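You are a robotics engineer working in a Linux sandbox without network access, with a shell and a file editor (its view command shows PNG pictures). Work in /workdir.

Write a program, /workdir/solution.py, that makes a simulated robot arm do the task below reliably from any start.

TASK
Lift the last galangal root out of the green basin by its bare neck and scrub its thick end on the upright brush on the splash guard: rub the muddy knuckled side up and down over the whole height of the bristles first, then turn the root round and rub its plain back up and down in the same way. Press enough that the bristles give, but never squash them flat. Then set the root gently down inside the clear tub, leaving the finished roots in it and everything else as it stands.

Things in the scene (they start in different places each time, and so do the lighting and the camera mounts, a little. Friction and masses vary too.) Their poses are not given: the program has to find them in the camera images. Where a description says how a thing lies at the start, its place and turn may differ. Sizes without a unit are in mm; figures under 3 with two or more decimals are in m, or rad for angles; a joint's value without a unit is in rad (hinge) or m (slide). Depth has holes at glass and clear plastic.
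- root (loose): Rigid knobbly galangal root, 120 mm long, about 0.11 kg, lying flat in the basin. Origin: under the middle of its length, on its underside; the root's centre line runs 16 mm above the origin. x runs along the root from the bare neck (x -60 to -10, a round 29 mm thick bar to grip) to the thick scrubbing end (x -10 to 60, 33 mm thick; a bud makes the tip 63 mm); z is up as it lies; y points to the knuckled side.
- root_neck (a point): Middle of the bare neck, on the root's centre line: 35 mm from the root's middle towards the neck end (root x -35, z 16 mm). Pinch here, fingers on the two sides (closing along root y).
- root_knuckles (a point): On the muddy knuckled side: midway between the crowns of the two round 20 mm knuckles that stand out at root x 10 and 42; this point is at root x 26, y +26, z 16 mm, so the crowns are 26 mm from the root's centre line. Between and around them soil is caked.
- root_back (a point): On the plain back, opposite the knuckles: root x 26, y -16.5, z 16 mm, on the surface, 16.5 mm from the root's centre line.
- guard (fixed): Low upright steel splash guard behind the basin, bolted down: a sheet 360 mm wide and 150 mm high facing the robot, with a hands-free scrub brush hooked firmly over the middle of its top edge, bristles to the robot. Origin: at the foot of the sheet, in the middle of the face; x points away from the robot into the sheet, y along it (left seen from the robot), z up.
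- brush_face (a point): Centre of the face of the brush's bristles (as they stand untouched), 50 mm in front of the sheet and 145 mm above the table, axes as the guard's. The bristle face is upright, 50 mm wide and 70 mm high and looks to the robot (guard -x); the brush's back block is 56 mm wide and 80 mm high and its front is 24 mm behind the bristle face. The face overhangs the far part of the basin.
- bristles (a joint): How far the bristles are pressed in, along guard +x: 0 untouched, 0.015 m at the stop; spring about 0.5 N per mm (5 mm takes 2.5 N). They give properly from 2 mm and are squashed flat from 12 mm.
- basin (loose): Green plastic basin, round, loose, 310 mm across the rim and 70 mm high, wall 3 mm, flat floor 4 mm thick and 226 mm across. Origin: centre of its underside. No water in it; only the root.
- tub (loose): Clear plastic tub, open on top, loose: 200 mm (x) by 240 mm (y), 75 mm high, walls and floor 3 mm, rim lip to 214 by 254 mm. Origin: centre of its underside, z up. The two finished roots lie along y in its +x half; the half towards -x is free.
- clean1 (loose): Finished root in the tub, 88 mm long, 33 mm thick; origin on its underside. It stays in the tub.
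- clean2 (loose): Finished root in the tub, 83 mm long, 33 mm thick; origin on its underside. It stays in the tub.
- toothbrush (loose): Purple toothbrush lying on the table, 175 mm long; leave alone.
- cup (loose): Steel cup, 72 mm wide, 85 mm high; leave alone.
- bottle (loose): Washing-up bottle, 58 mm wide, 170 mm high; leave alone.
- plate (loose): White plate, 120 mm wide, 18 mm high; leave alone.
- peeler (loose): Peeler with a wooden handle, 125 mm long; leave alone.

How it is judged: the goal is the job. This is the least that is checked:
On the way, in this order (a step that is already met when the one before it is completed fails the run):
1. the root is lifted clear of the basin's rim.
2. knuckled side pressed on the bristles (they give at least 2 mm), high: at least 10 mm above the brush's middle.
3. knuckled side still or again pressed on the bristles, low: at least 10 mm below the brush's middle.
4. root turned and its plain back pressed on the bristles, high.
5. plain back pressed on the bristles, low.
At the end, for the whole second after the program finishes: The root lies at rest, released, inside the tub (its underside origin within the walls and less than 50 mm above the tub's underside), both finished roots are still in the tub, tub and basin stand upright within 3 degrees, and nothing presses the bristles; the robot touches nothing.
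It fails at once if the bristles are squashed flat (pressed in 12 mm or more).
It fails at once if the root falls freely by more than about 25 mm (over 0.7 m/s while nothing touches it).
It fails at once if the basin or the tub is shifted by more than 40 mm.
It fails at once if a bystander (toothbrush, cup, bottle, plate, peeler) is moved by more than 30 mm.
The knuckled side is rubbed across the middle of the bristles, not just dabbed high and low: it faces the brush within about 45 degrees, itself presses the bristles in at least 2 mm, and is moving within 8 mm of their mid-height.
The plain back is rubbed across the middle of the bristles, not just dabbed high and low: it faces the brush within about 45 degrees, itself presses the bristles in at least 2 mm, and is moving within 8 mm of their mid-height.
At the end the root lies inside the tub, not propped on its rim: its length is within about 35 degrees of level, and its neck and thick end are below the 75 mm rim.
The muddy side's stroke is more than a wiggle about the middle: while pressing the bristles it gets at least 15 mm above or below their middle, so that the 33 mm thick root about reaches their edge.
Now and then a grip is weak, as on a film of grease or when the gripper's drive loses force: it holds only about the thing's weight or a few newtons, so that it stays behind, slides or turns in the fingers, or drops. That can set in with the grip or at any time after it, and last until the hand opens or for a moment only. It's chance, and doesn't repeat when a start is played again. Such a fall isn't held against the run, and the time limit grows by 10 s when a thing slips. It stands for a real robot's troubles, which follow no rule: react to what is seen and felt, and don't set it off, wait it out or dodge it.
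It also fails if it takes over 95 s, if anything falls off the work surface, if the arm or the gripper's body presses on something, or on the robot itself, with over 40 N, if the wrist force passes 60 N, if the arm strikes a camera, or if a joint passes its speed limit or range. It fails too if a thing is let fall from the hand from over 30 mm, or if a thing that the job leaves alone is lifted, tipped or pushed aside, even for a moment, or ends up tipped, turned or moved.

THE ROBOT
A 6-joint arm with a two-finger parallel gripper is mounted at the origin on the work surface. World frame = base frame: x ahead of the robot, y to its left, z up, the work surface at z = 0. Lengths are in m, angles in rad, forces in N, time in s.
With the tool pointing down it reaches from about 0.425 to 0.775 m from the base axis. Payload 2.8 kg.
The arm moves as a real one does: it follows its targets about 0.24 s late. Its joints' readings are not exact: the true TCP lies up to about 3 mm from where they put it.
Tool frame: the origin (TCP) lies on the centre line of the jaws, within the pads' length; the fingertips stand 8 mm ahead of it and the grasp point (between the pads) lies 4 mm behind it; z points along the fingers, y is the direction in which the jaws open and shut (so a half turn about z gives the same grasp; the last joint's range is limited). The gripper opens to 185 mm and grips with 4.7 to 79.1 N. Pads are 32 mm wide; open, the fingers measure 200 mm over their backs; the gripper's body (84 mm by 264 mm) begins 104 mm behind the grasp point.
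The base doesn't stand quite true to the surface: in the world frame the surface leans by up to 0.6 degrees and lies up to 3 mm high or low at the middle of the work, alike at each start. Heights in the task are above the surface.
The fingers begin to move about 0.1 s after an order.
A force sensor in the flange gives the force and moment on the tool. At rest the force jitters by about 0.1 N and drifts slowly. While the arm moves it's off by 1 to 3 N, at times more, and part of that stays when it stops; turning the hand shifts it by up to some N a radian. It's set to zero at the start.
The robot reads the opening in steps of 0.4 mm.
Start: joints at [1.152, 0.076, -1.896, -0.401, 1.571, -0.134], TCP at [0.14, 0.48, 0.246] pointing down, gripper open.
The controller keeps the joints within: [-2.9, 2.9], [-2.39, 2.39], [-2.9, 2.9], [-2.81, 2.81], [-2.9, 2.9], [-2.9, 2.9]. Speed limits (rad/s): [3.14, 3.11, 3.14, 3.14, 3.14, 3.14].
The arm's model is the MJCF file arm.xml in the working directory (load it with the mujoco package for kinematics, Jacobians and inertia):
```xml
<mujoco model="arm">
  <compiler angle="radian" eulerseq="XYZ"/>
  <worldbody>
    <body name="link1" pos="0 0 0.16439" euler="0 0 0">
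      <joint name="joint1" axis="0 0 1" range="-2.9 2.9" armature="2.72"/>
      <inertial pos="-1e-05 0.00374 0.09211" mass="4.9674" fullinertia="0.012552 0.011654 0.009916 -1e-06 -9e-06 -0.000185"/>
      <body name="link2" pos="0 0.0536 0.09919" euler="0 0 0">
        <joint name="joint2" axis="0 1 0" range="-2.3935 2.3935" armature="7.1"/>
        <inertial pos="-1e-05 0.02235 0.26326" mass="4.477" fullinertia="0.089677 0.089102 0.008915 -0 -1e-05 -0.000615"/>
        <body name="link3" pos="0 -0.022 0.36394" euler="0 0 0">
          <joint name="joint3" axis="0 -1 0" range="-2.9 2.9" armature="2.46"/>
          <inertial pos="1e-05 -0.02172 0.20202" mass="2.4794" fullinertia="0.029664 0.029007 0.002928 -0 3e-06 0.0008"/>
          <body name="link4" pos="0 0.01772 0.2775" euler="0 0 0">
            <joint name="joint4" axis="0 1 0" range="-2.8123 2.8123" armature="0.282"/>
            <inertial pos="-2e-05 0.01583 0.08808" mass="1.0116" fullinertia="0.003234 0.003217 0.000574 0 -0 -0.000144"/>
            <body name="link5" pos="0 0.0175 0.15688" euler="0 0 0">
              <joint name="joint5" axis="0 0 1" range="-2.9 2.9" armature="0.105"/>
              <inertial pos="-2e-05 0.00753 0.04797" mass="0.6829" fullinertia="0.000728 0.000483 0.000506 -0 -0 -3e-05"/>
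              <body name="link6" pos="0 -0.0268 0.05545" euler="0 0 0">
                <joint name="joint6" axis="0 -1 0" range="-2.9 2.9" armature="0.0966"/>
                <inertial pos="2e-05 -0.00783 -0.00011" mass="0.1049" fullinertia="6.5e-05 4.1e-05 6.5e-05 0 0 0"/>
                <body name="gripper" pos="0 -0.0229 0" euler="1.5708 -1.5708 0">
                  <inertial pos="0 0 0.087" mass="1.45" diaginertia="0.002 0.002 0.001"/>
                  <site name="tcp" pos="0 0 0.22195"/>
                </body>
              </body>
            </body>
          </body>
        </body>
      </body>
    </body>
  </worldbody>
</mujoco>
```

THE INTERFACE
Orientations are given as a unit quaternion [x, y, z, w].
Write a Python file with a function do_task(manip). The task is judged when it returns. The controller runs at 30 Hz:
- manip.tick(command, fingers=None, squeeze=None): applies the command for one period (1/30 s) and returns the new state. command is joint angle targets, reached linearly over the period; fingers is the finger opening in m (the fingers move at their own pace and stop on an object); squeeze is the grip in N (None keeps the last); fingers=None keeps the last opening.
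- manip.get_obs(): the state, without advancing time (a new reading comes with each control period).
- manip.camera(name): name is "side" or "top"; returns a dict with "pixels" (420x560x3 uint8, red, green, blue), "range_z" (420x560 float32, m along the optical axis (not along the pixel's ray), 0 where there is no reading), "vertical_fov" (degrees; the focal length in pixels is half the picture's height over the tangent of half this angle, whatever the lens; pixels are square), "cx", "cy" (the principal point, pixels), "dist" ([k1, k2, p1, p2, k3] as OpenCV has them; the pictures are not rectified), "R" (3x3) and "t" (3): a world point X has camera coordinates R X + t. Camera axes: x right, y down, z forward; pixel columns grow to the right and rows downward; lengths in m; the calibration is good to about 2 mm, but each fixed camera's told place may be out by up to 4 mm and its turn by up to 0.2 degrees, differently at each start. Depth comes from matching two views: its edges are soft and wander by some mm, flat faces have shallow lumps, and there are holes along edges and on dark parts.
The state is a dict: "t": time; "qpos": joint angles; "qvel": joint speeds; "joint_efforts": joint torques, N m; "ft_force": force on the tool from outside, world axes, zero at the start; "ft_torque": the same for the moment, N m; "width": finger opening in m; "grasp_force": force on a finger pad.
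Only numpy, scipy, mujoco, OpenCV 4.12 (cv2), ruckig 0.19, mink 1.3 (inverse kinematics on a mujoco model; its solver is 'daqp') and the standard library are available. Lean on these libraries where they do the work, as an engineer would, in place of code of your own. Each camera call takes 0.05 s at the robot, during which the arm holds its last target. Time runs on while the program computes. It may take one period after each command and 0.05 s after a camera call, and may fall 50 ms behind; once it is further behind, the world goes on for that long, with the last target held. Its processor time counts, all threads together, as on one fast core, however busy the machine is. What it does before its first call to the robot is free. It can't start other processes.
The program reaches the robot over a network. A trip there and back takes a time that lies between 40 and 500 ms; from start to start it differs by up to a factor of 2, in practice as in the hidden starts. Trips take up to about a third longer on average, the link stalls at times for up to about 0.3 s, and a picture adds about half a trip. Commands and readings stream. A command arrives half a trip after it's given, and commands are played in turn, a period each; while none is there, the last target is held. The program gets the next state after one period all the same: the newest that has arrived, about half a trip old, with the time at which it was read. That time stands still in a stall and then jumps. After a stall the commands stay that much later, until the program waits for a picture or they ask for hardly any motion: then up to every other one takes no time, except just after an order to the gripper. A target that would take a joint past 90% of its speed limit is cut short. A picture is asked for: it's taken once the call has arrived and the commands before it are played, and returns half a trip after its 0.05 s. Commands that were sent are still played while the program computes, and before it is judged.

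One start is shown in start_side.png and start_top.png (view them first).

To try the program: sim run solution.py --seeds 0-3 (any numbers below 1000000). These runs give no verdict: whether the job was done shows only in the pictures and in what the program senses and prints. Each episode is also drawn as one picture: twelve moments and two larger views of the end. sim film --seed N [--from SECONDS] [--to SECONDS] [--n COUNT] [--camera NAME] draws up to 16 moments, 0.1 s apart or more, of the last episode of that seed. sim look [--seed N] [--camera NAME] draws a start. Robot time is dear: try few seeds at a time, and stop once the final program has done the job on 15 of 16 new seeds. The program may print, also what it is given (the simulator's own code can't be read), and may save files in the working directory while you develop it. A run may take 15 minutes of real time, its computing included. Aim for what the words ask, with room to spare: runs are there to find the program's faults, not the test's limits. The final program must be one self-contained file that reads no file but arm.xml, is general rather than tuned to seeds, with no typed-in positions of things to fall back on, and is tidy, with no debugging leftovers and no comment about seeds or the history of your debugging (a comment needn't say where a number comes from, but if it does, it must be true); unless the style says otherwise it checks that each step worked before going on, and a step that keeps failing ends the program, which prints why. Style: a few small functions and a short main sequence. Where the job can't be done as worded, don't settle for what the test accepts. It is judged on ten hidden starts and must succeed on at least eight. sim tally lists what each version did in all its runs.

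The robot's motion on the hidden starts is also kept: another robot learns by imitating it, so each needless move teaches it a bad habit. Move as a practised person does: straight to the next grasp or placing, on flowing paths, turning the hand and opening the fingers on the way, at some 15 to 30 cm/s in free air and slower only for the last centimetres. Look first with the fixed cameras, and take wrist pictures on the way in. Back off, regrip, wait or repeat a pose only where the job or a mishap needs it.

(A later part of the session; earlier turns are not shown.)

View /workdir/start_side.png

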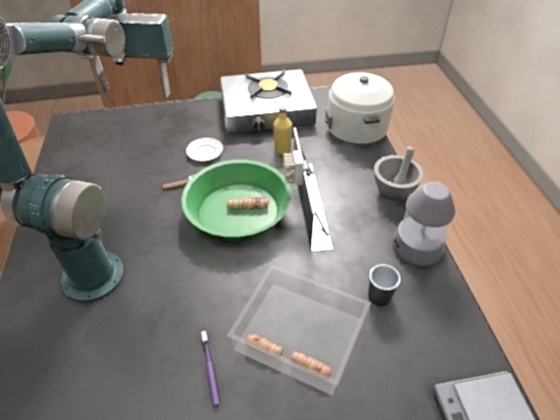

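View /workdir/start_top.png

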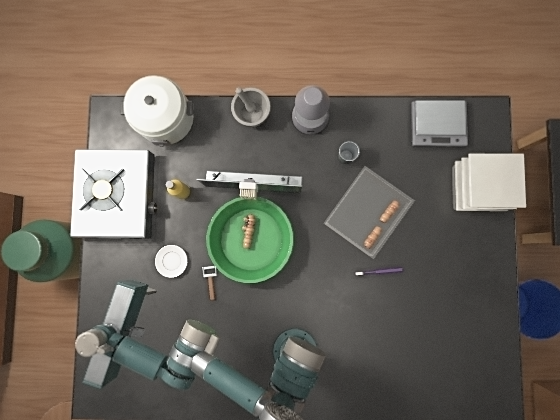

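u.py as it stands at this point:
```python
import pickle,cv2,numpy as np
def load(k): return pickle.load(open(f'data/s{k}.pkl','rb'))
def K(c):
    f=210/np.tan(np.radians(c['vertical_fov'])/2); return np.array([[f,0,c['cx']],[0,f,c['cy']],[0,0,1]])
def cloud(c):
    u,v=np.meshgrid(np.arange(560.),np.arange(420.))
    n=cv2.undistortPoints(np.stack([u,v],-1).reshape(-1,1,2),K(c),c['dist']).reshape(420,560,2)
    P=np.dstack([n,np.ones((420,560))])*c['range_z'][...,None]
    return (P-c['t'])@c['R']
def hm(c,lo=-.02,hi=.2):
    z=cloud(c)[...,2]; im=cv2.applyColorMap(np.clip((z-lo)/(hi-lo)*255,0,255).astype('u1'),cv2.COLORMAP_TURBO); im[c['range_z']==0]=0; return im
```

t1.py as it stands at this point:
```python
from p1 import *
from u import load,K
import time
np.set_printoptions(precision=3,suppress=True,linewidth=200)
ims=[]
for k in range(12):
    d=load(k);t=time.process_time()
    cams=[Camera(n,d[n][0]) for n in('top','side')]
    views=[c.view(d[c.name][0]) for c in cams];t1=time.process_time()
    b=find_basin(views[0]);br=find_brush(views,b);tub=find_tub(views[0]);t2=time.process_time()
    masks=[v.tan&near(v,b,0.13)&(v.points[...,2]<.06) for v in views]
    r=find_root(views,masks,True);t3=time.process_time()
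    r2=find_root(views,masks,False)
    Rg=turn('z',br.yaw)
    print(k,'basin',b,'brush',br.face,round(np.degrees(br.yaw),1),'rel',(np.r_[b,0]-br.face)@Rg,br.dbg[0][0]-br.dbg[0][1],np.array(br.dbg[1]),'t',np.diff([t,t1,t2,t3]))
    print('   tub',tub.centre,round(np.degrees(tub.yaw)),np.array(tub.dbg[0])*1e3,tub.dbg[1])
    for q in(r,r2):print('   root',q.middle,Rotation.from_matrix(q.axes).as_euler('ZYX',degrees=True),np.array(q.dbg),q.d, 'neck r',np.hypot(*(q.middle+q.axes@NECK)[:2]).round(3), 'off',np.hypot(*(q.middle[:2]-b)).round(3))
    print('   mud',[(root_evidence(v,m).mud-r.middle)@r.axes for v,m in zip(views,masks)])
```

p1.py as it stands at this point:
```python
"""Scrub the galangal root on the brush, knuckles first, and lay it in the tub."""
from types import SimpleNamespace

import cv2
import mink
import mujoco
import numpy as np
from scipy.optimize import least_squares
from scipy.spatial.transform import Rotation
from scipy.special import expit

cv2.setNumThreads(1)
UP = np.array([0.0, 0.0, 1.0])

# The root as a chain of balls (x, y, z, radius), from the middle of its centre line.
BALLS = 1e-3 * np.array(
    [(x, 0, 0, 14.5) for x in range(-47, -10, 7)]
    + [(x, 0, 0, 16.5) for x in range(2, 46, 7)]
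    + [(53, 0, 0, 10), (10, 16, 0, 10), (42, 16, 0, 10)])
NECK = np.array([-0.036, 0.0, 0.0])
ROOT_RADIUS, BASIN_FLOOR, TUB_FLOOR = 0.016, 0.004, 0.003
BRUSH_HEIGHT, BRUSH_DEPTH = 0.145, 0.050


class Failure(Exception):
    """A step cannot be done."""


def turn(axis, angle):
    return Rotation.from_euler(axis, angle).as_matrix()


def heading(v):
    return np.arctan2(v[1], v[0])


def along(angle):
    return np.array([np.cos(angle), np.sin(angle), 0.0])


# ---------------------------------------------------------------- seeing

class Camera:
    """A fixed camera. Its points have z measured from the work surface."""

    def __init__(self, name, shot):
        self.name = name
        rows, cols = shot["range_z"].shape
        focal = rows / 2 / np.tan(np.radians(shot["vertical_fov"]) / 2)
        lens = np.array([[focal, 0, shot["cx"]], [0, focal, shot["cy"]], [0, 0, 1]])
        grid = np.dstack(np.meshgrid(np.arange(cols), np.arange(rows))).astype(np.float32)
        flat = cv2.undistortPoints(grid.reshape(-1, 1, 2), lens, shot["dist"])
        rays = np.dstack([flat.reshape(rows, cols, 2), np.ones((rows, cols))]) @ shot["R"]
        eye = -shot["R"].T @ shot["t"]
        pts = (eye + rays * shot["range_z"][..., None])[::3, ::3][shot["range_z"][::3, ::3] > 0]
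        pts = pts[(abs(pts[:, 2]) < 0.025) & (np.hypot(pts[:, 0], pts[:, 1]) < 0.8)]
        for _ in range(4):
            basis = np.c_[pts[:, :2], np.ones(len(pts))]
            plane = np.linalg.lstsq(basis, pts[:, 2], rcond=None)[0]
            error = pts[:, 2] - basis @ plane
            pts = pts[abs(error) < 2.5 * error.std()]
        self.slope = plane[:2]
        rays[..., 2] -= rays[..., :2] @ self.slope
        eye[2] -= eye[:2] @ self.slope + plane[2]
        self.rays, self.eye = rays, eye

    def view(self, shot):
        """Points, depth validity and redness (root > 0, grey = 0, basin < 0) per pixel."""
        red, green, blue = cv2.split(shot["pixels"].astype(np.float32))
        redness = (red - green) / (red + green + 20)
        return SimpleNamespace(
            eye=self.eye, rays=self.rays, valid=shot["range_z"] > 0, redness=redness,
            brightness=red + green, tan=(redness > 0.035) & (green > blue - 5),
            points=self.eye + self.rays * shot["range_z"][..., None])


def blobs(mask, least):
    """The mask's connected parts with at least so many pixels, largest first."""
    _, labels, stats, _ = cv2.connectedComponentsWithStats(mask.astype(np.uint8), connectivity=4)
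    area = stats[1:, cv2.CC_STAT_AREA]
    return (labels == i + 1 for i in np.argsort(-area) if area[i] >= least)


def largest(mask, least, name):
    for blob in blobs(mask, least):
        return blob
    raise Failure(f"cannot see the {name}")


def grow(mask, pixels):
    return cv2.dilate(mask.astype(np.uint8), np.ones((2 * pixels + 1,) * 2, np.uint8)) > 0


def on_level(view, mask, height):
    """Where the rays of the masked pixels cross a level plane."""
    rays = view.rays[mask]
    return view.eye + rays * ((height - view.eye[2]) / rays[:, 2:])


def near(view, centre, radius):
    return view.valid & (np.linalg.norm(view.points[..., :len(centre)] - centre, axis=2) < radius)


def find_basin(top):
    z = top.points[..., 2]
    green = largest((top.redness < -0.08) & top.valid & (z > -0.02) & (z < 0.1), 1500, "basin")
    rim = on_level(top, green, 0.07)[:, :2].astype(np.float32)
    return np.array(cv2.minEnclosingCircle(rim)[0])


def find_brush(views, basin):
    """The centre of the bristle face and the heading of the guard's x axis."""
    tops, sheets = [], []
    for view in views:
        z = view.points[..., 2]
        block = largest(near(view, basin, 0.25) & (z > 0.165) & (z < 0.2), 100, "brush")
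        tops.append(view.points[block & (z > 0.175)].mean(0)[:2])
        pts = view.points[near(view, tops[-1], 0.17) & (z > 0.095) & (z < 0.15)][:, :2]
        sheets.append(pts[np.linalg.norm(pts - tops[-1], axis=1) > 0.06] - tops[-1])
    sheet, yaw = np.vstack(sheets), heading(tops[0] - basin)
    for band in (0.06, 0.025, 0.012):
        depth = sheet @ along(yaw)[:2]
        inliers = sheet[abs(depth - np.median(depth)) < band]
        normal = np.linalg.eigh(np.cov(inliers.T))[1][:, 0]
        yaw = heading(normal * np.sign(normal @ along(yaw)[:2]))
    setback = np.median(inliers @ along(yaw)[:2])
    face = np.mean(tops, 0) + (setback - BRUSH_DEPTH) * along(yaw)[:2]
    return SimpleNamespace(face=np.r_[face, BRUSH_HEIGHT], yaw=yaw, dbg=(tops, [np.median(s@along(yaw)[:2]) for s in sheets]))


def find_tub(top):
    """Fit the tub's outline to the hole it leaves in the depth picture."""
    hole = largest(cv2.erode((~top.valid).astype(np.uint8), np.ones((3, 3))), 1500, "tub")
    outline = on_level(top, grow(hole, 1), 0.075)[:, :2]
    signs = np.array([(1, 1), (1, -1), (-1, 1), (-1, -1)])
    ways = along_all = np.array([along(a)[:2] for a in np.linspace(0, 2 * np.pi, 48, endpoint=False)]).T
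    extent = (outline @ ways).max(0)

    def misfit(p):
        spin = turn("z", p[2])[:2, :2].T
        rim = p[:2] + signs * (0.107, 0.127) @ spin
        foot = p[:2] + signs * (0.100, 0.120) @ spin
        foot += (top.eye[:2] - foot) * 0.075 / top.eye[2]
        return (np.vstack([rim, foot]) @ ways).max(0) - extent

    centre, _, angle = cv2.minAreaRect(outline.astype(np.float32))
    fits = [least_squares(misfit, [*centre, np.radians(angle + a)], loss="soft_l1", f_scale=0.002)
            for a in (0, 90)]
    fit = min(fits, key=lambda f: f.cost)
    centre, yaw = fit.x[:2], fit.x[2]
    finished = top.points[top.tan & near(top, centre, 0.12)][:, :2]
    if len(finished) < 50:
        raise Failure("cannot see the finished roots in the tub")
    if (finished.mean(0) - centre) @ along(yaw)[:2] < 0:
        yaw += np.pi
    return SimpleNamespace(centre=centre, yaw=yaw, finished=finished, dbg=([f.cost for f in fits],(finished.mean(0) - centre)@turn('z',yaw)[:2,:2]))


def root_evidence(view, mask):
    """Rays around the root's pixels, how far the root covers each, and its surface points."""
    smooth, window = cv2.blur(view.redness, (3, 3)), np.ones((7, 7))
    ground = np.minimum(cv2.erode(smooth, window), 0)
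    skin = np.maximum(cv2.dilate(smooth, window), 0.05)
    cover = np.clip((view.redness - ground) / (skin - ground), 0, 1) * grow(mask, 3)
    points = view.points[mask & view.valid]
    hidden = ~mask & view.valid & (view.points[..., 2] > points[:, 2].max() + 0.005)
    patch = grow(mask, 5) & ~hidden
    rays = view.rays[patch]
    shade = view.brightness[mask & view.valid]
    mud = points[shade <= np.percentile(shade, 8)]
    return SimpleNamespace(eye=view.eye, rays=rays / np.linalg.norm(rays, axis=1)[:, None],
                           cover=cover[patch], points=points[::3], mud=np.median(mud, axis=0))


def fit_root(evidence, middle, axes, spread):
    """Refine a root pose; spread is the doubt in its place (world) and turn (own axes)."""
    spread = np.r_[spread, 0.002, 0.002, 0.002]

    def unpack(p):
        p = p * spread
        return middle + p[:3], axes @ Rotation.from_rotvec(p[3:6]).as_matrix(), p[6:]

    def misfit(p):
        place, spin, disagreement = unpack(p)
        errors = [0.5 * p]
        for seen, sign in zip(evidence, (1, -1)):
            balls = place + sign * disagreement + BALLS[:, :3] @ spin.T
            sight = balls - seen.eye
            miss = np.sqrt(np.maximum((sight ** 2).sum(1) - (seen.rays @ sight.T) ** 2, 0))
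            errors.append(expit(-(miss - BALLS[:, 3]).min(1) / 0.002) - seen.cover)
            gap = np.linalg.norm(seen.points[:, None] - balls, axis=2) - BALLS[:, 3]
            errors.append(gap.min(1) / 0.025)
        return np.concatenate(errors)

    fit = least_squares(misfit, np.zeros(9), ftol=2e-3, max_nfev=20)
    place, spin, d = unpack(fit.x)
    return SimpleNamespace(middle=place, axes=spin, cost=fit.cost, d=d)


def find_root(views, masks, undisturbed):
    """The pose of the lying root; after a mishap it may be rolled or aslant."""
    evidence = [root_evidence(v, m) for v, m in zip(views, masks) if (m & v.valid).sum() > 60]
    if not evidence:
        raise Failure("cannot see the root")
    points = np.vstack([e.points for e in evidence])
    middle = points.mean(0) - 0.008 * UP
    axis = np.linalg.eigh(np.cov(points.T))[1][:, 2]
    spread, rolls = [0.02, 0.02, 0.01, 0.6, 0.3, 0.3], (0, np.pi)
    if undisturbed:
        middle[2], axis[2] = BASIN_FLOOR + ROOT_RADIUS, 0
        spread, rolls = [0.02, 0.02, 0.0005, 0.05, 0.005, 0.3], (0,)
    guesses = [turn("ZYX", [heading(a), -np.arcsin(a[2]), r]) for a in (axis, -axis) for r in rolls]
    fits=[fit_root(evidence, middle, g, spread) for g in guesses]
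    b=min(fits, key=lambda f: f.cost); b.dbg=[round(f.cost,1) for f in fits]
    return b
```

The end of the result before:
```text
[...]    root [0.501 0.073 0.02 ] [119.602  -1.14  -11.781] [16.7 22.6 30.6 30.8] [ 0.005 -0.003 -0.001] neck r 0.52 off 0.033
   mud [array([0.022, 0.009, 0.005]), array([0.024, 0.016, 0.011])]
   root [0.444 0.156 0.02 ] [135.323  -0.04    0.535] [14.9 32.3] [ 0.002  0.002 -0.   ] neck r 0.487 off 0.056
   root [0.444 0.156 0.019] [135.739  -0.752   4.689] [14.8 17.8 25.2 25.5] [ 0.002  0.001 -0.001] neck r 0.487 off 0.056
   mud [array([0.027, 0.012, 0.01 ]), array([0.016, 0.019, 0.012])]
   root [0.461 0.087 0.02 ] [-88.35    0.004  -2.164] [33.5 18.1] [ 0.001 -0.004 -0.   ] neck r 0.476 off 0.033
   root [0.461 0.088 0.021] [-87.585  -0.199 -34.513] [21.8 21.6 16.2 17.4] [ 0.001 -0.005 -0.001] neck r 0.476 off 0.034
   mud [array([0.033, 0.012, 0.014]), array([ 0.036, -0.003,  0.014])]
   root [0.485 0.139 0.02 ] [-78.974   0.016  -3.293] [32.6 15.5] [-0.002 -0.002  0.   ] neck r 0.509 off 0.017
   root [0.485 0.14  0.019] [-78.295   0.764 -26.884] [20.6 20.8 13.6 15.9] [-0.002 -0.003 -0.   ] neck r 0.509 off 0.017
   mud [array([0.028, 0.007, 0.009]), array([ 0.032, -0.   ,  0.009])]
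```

```bash
cd /workdir; python - <<'E'
s=open('p1.py').read()
s=s.replace("""    shade = view.brightness[mask & view.valid]
    mud = points[shade <= np.percentile(shade, 8)]
""","").replace(", mud=np.median(mud, axis=0))",")").replace("brightness=red + green, ","")
a=s.index("def find_brush"); b=s.index("def find_tub")
s=s[:a]+'''def find_brush(views, basin):
    """The centre of the bristle face and the heading of the guard's x axis."""
    blocks, sheets = [], []
    for view in views:
        z = view.points[..., 2]
        block = largest(near(view, basin, 0.25) & (z > 0.165) & (z < 0.2), 100, "brush")
        blocks.append(view.points[block])
        middle = blocks[-1].mean(0)[:2]
        sheets.append(view.points[near(view, middle, 0.17) & ~near(view, middle, 0.06)
                                  & (z > 0.095) & (z < 0.15)])
    sheet, yaw = np.vstack(sheets), heading(middle - basin)
    for band in (0.06, 0.025, 0.012):
        depth = sheet @ along(yaw)
        inliers = sheet[abs(depth - np.median(depth)) < band]
        normal = np.linalg.eigh(np.cov(inliers[:, :2].T))[1][:, 0]
        yaw = heading(normal * np.sign(normal @ along(yaw)[:2]))
    axes = turn("z", yaw)
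    sides = [np.percentile(block @ axes[:, 1], (3, 97)) for block in blocks]
    face = axes @ (np.median(inliers @ axes[:, 0]) - BRUSH_DEPTH, np.mean(sides), BRUSH_HEIGHT)
    return SimpleNamespace(face=face, yaw=yaw, axes=axes, dbg=(sides,[np.median(s@axes[:,0]) for s in sheets],[np.percentile(b@axes[:,0],3)-face@axes[:,0] for b in blocks]))


'''+s[b:]
open('p1.py','w').write(s)
E
cat > t1.py <<'E'
from p1 import *
from u import load,K
np.set_printoptions(precision=1,suppress=True,linewidth=200)
for k in range(12):
    d=load(k)
    cams=[Camera(n,d[n][0]) for n in('top','side')]
    views=[c.view(d[c.name][0]) for c in cams]
    b=find_basin(views[0]);br=find_brush(views,b)
    masks=[v.tan&near(v,b,0.13)&(v.points[...,2]<.06) for v in views]
    r=find_root(views,masks,True)
    s,x,f=br.dbg
    print(k,round(np.degrees(br.yaw),1),'w',np.diff(s).T*1e3,'dy',round(np.mean(s[0]-s[1])*1e3,1),'dx',round((x[0]-x[1])*1e3,1),'2d',r.d*2e3,'front',np.array(f)*1e3,(np.r_[b,0]-br.face)@br.axes*1e3)
E
python t1.py
cat > m1.py <<'E'


# ---------------------------------------------------------------- moving
from ruckig import InputParameter, Ruckig, Trajectory
RATE = 30
GRASP_POINT = 0.004


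def hand_axes(pose):
    return turn("ZYX", pose[3:])


def progress(length, angle, speed):
    """A jerk-limited ramp from 0 to 1, sampled at the control rate."""
    scale = max(length / speed, angle / 1.9, 1e-3)
    pace = max(length / 0.8, angle / 5.0, 1e-3)
    ask, ramp = InputParameter(1), Trajectory(1)
    ask.target_position, ask.max_velocity = [1.0], [1 / scale]
    ask.max_acceleration, ask.max_jerk = [1 / pace], [6 / pace]
    Ruckig(1).calculate(ask, ramp)
    times = np.linspace(0, ramp.duration, int(ramp.duration * RATE) + 2)[1:]
    return np.array([ramp.at_time(t)[0][0] for t in times])


class Arm:
    def __init__(self, manip):
        self.manip = manip
        self.model = mujoco.MjModel.from_xml_path("arm.xml")
        self.ik, self.fk = mink.Configuration(self.model), mink.Configuration(self.model)
        self.task = mink.FrameTask("tcp", "site", position_cost=1.0, orientation_cost=0.3)
        self.limits = [mink.ConfigurationLimit(self.model)]
        self.state = manip.get_obs()
        self.ik.update(self.state["qpos"])
        tcp = self.ik.get_transform_frame_to_world("tcp", "site")
        axes = tcp.rotation().as_matrix() @ turn("x", np.pi)
        self.pose = np.r_[tcp.translation() + GRASP_POINT * axes[:, 2], Rotation.from_matrix(axes).as_euler("ZYX")]
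        self.log=[]; self.tag=''

    def tick(self, pose=None, fingers=None, squeeze=None):
        if pose is not None:
            self.pose = np.array(pose)
            axes = hand_axes(pose)
            self.task.set_target(mink.SE3.from_rotation_and_translation(
                mink.SO3.from_matrix(axes @ turn("x", np.pi)), pose[:3] - GRASP_POINT * axes[:, 2]))
            for _ in range(2):
                self.ik.integrate_inplace(mink.solve_ik(self.ik, [self.task], 1.0, "daqp", 1e-8, limits=self.limits), 1.0)
        self.state = self.manip.tick(self.ik.q, fingers, squeeze)
        self.log.append(dict(self.state,pose=self.pose.copy(),at=self.at(),tag=self.tag))

    def at(self):
        self.fk.update(self.state["qpos"])
        tcp = self.fk.get_transform_frame_to_world("tcp", "site")
        return tcp.translation() - GRASP_POINT * tcp.rotation().as_matrix()[:, 2]

    def wait(self,t,**k):
        for _ in range(int(t*RATE)): self.tick(**k)

    def move(self, *legs, fingers=None):
        """legs: (pose, speed, overlap seconds)"""
        steps, last = np.zeros((0, 6)), self.pose
        for pose, speed, overlap in legs:
            change = pose - last
            ramp = progress(np.linalg.norm(change[:3]), np.linalg.norm(change[3:]), speed)
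            start = max(len(steps) - int(overlap * RATE), 0)
            steps = np.pad(steps, ((0, max(start + len(ramp) - len(steps), 0)), (0, 0)))
            steps[start:start + len(ramp)] += np.outer(np.diff(ramp, prepend=0), change)
            last = pose
        for pose in self.pose + np.cumsum(steps, axis=0):
            self.tick(pose, fingers)

def do_task(manip):
    import pickle,os
    arm=Arm(manip)
    shots={n:manip.camera(n) for n in('top','side')}
    cams=[Camera(n,shots[n]) for n in shots]
    views=[c.view(shots[c.name]) for c in cams]
    b=find_basin(views[0]);br=find_brush(views,b)
    masks=[v.tan&near(v,b,0.13)&(v.points[...,2]<.06) for v in views]
    r=find_root(views,masks,True)
    neck=r.middle+r.axes@NECK; h=heading(r.axes[:,0]); yaw=(h+np.pi/2)%np.pi-np.pi/2; s=np.sign(np.cos(yaw-h))
    g=np.r_[neck+.004*UP,yaw,0,0]; up=np.r_[UP,0,0,0]
    pics=[]
    def snap(): pics.append((arm.pose.copy(),manip.camera('top'),manip.camera('side')))
    arm.move((g+.11*up,.27,0),(g,.12,.5),fingers=.055); arm.wait(.3)
    arm.tag='close';arm.wait(1.2,fingers=0,squeeze=50);snap()
    def sp(side,gap,dz):
        y=br.yaw-side*np.pi/2
        p=br.face-br.axes[:,0]*(gap+(.026 if side>0 else .0165))-along(y)*.063+UP*(dz+.004)
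        return np.r_[p,br.yaw-side*s*np.pi/2,0,0]
    arm.tag='lift';arm.move((g+.12*up,.2,0))
    for side in(1,-1):
        arm.tag='go';
        if side<0: arm.move((sp(1,.1,.025),.2,0))
        arm.move((sp(side,.1,.025),.2,0),(sp(side,.015,.025),.2,.3))
        arm.tag='rest';arm.wait(1);snap()
        arm.tag='air';arm.move(*[(sp(side,.015,z),.1,0) for z in(-.025,.025)]);arm.wait(1)
        f0=np.mean([l['ft_force'] for l in arm.log[-8:]],0); gap=.015;arm.tag='creep'
        while (arm.state['ft_force']-f0)@br.axes[:,0]>-2 and gap>-.014:
            gap-=.012/30;arm.tick(sp(side,gap,.025))
        arm.tag='hold';arm.wait(1); print('gap',gap)
        arm.tag='rub';arm.move(*[(sp(side,gap,z),.1,0) for z in(-.025,.025,-.025,.025)]);arm.wait(.8)
        arm.tag='off';arm.move((sp(side,.015,.025),.05,0));arm.wait(.8)
    pickle.dump((arm.log,br,pics,shots),open(f'log{len([f for f in os.listdir(".") if f.startswith("log")])}.pkl','wb'))
E
cat p1.py m1.py > exp.py; sim run exp.py --seeds 0-1
```

```text
0 -7.5 w [[44.6 56.1]] dy 6.5 dx 5.5 2d [4.1 0.8 2.1] front [ 2.2 -0.9] [-134.2    7.1 -145. ]
1 6.0 w [[43.9 56.7]] dy 7.6 dx -0.7 2d [-2.8  6.3 -0.9] front [-4.7  1. ] [-141.5    0.3 -145. ]
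2 -5.7 w [[45.3 47.2]] dy 2.3 dx 3.4 2d [ 2.1 -4.9  0.5] front [ 5.5 -2.8] [-134.2    4.1 -145. ]
3 1.1 w [[47.1 53.7]] dy -0.1 dx 0.7 2d [-3.1 -7.3  0.3] front [0.4 1.9] [-143.7   -4.5 -145. ]
4 -3.1 w [[44.  54.2]] dy 5.1 dx 0.8 2d [-2.   0.2 -1.2] front [3.8 1.1] [-141.5   -2.3 -145. ]
5 -6.6 w [[43.6 57.5]] dy 3.1 dx 2.9 2d [-0.9 -3.9  0.3] front [-0.   0.6] [-137.2   -2.9 -145. ]
6 -1.7 w [[45.1 54.9]] dy -0.6 dx 0.2 2d [-2.4 -4.1 -1.4] front [3.  0.3] [-129.6    1.1 -145. ]
7 -3.6 w [[48.1 55.1]] dy -6.1 dx 3.9 2d [ 2.3 -7.7 -1.6] front [-2.3 -1.3] [-140.7    3.2 -145. ]
8 3.8 w [[45.  50.2]] dy -5.5 dx 8.9 2d [ 9.8 -6.3 -1.7] front [ 8.3 -2.8] [-125.1    9.1 -145. ]
9 3.6 w [[42.3 52.1]] dy 9.2 dx 5.3 2d [ 4.   3.3 -0.7] front [ 5.8 -0.9] [-130.3    0.1 -145. ]
10 -4.8 w [[40.4 55.7]] dy -2.7 dx 4.5 2d [ 2.9 -8.  -0.9] front [3.8 1.9] [-135.3  -10.4 -145. ]
11 -6.3 w [[47.4 56.5]] dy -0.1 dx -1.8 2d [-4.  -3.1  0.2] front [-0.6  1.8] [-146.4    6.4 -145. ]
seed 0: ran (37.03 s, 0.18 s of it while the program computed)
  peaks (forces smoothed over 0.04 s; joint_speed as a share of its limit): {'wrist_N': 6.07, 'joint_speed': 0.55}
  printed:
    gap -0.0021999999999999915
    gap -0.0013999999999999915
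seed 1: ran (39.06 s, 0.16 s of it while the program computed)
  peaks (forces smoothed over 0.04 s; joint_speed as a share of its limit): {'wrist_N': 5.74, 'joint_speed': 0.55}
  printed:
    gap -0.004199999999999992
    gap -0.006999999999999993
seed 0 drawn, picture: /workdir/pics/film_24_0.png
seed 1 drawn, picture: /workdir/pics/film_24_1.png
2 run
```

```bash
cd /workdir; cat > plot.py <<'E'
import cv2,numpy as np
def plot(panels,t,tags,fn,W=1800,H=190):
    im=np.full((H*len(panels),W,3),255,'u1'); X=lambda x:(60+(x-t[0])/(t[-1]-t[0])*(W-70)).astype(int)
    for i,(name,ys) in enumerate(panels):
        ys=np.array(ys).reshape(len(t),-1); lo,hi=ys.min(),ys.max()+1e-9
        Y=lambda y:(i*H+H-8-(y-lo)/(hi-lo)*(H-25)).astype(int)
        st=10**np.floor(np.log10((hi-lo)/2.5)); st*=1 if (hi-lo)/st<10 else 2
        for g in np.arange(np.ceil(lo/st)*st,hi,st):
            y=int(Y(np.array(g)));cv2.line(im,(60,y),(W,y),(225,225,225));cv2.putText(im,f'{g:.3g}',(2,y+4),0,.4,(0,0,0))
        for j in range(ys.shape[1]): cv2.polylines(im,[np.c_[X(t),Y(ys[:,j])].astype('i4')],False,[(0,0,220),(0,160,0),(220,0,0),(0,0,0)][j%4],1,cv2.LINE_AA)
        cv2.putText(im,name,(70,i*H+24),0,.5,(120,0,120))
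    for k in range(len(t)):
        if k==0 or tags[k]!=tags[k-1]:
            x=int(X(t[k:k+1])[0]);cv2.line(im,(x,0),(x,len(im)),(190,190,190));cv2.putText(im,f'{tags[k]} {t[k]:.1f}',(x+1,10+(k%2)*0),0,.35,(0,0,0))
    cv2.imwrite(fn,im)
E
cat > pl.py <<'E'
import pickle,sys
from plot import *
for k in (0,1):
    log,br,pics,_=pickle.load(open(f'log{k}.pkl','rb'))
    A=lambda n:np.array([l[n] for l in log])
    t=A('t');at=(A('at')-br.face)@br.axes*1e3;cm=(A('pose')[:,:3]-br.face)@br.axes*1e3
    plot([('F',A('ft_force')@br.axes),('Fx',(A('ft_force')@br.axes)[:,0]),('T',A('ft_torque')@br.axes),('x',np.clip(np.c_[at[:,0],cm[:,0]],-45,0)),('z',np.clip(np.c_[at[:,2],cm[:,2]],-40,40)),('err',np.clip(at-cm,-3,3)),('w',np.c_[A('width')*1e3,A('grasp_force')].clip(0,60))],t,A('tag'),f'pics/p{k}.png')
E
python pl.py
```

View /workdir/pics/p0.png

View /workdir/pics/p1.png

View /workdir/pics/film_24_0.png

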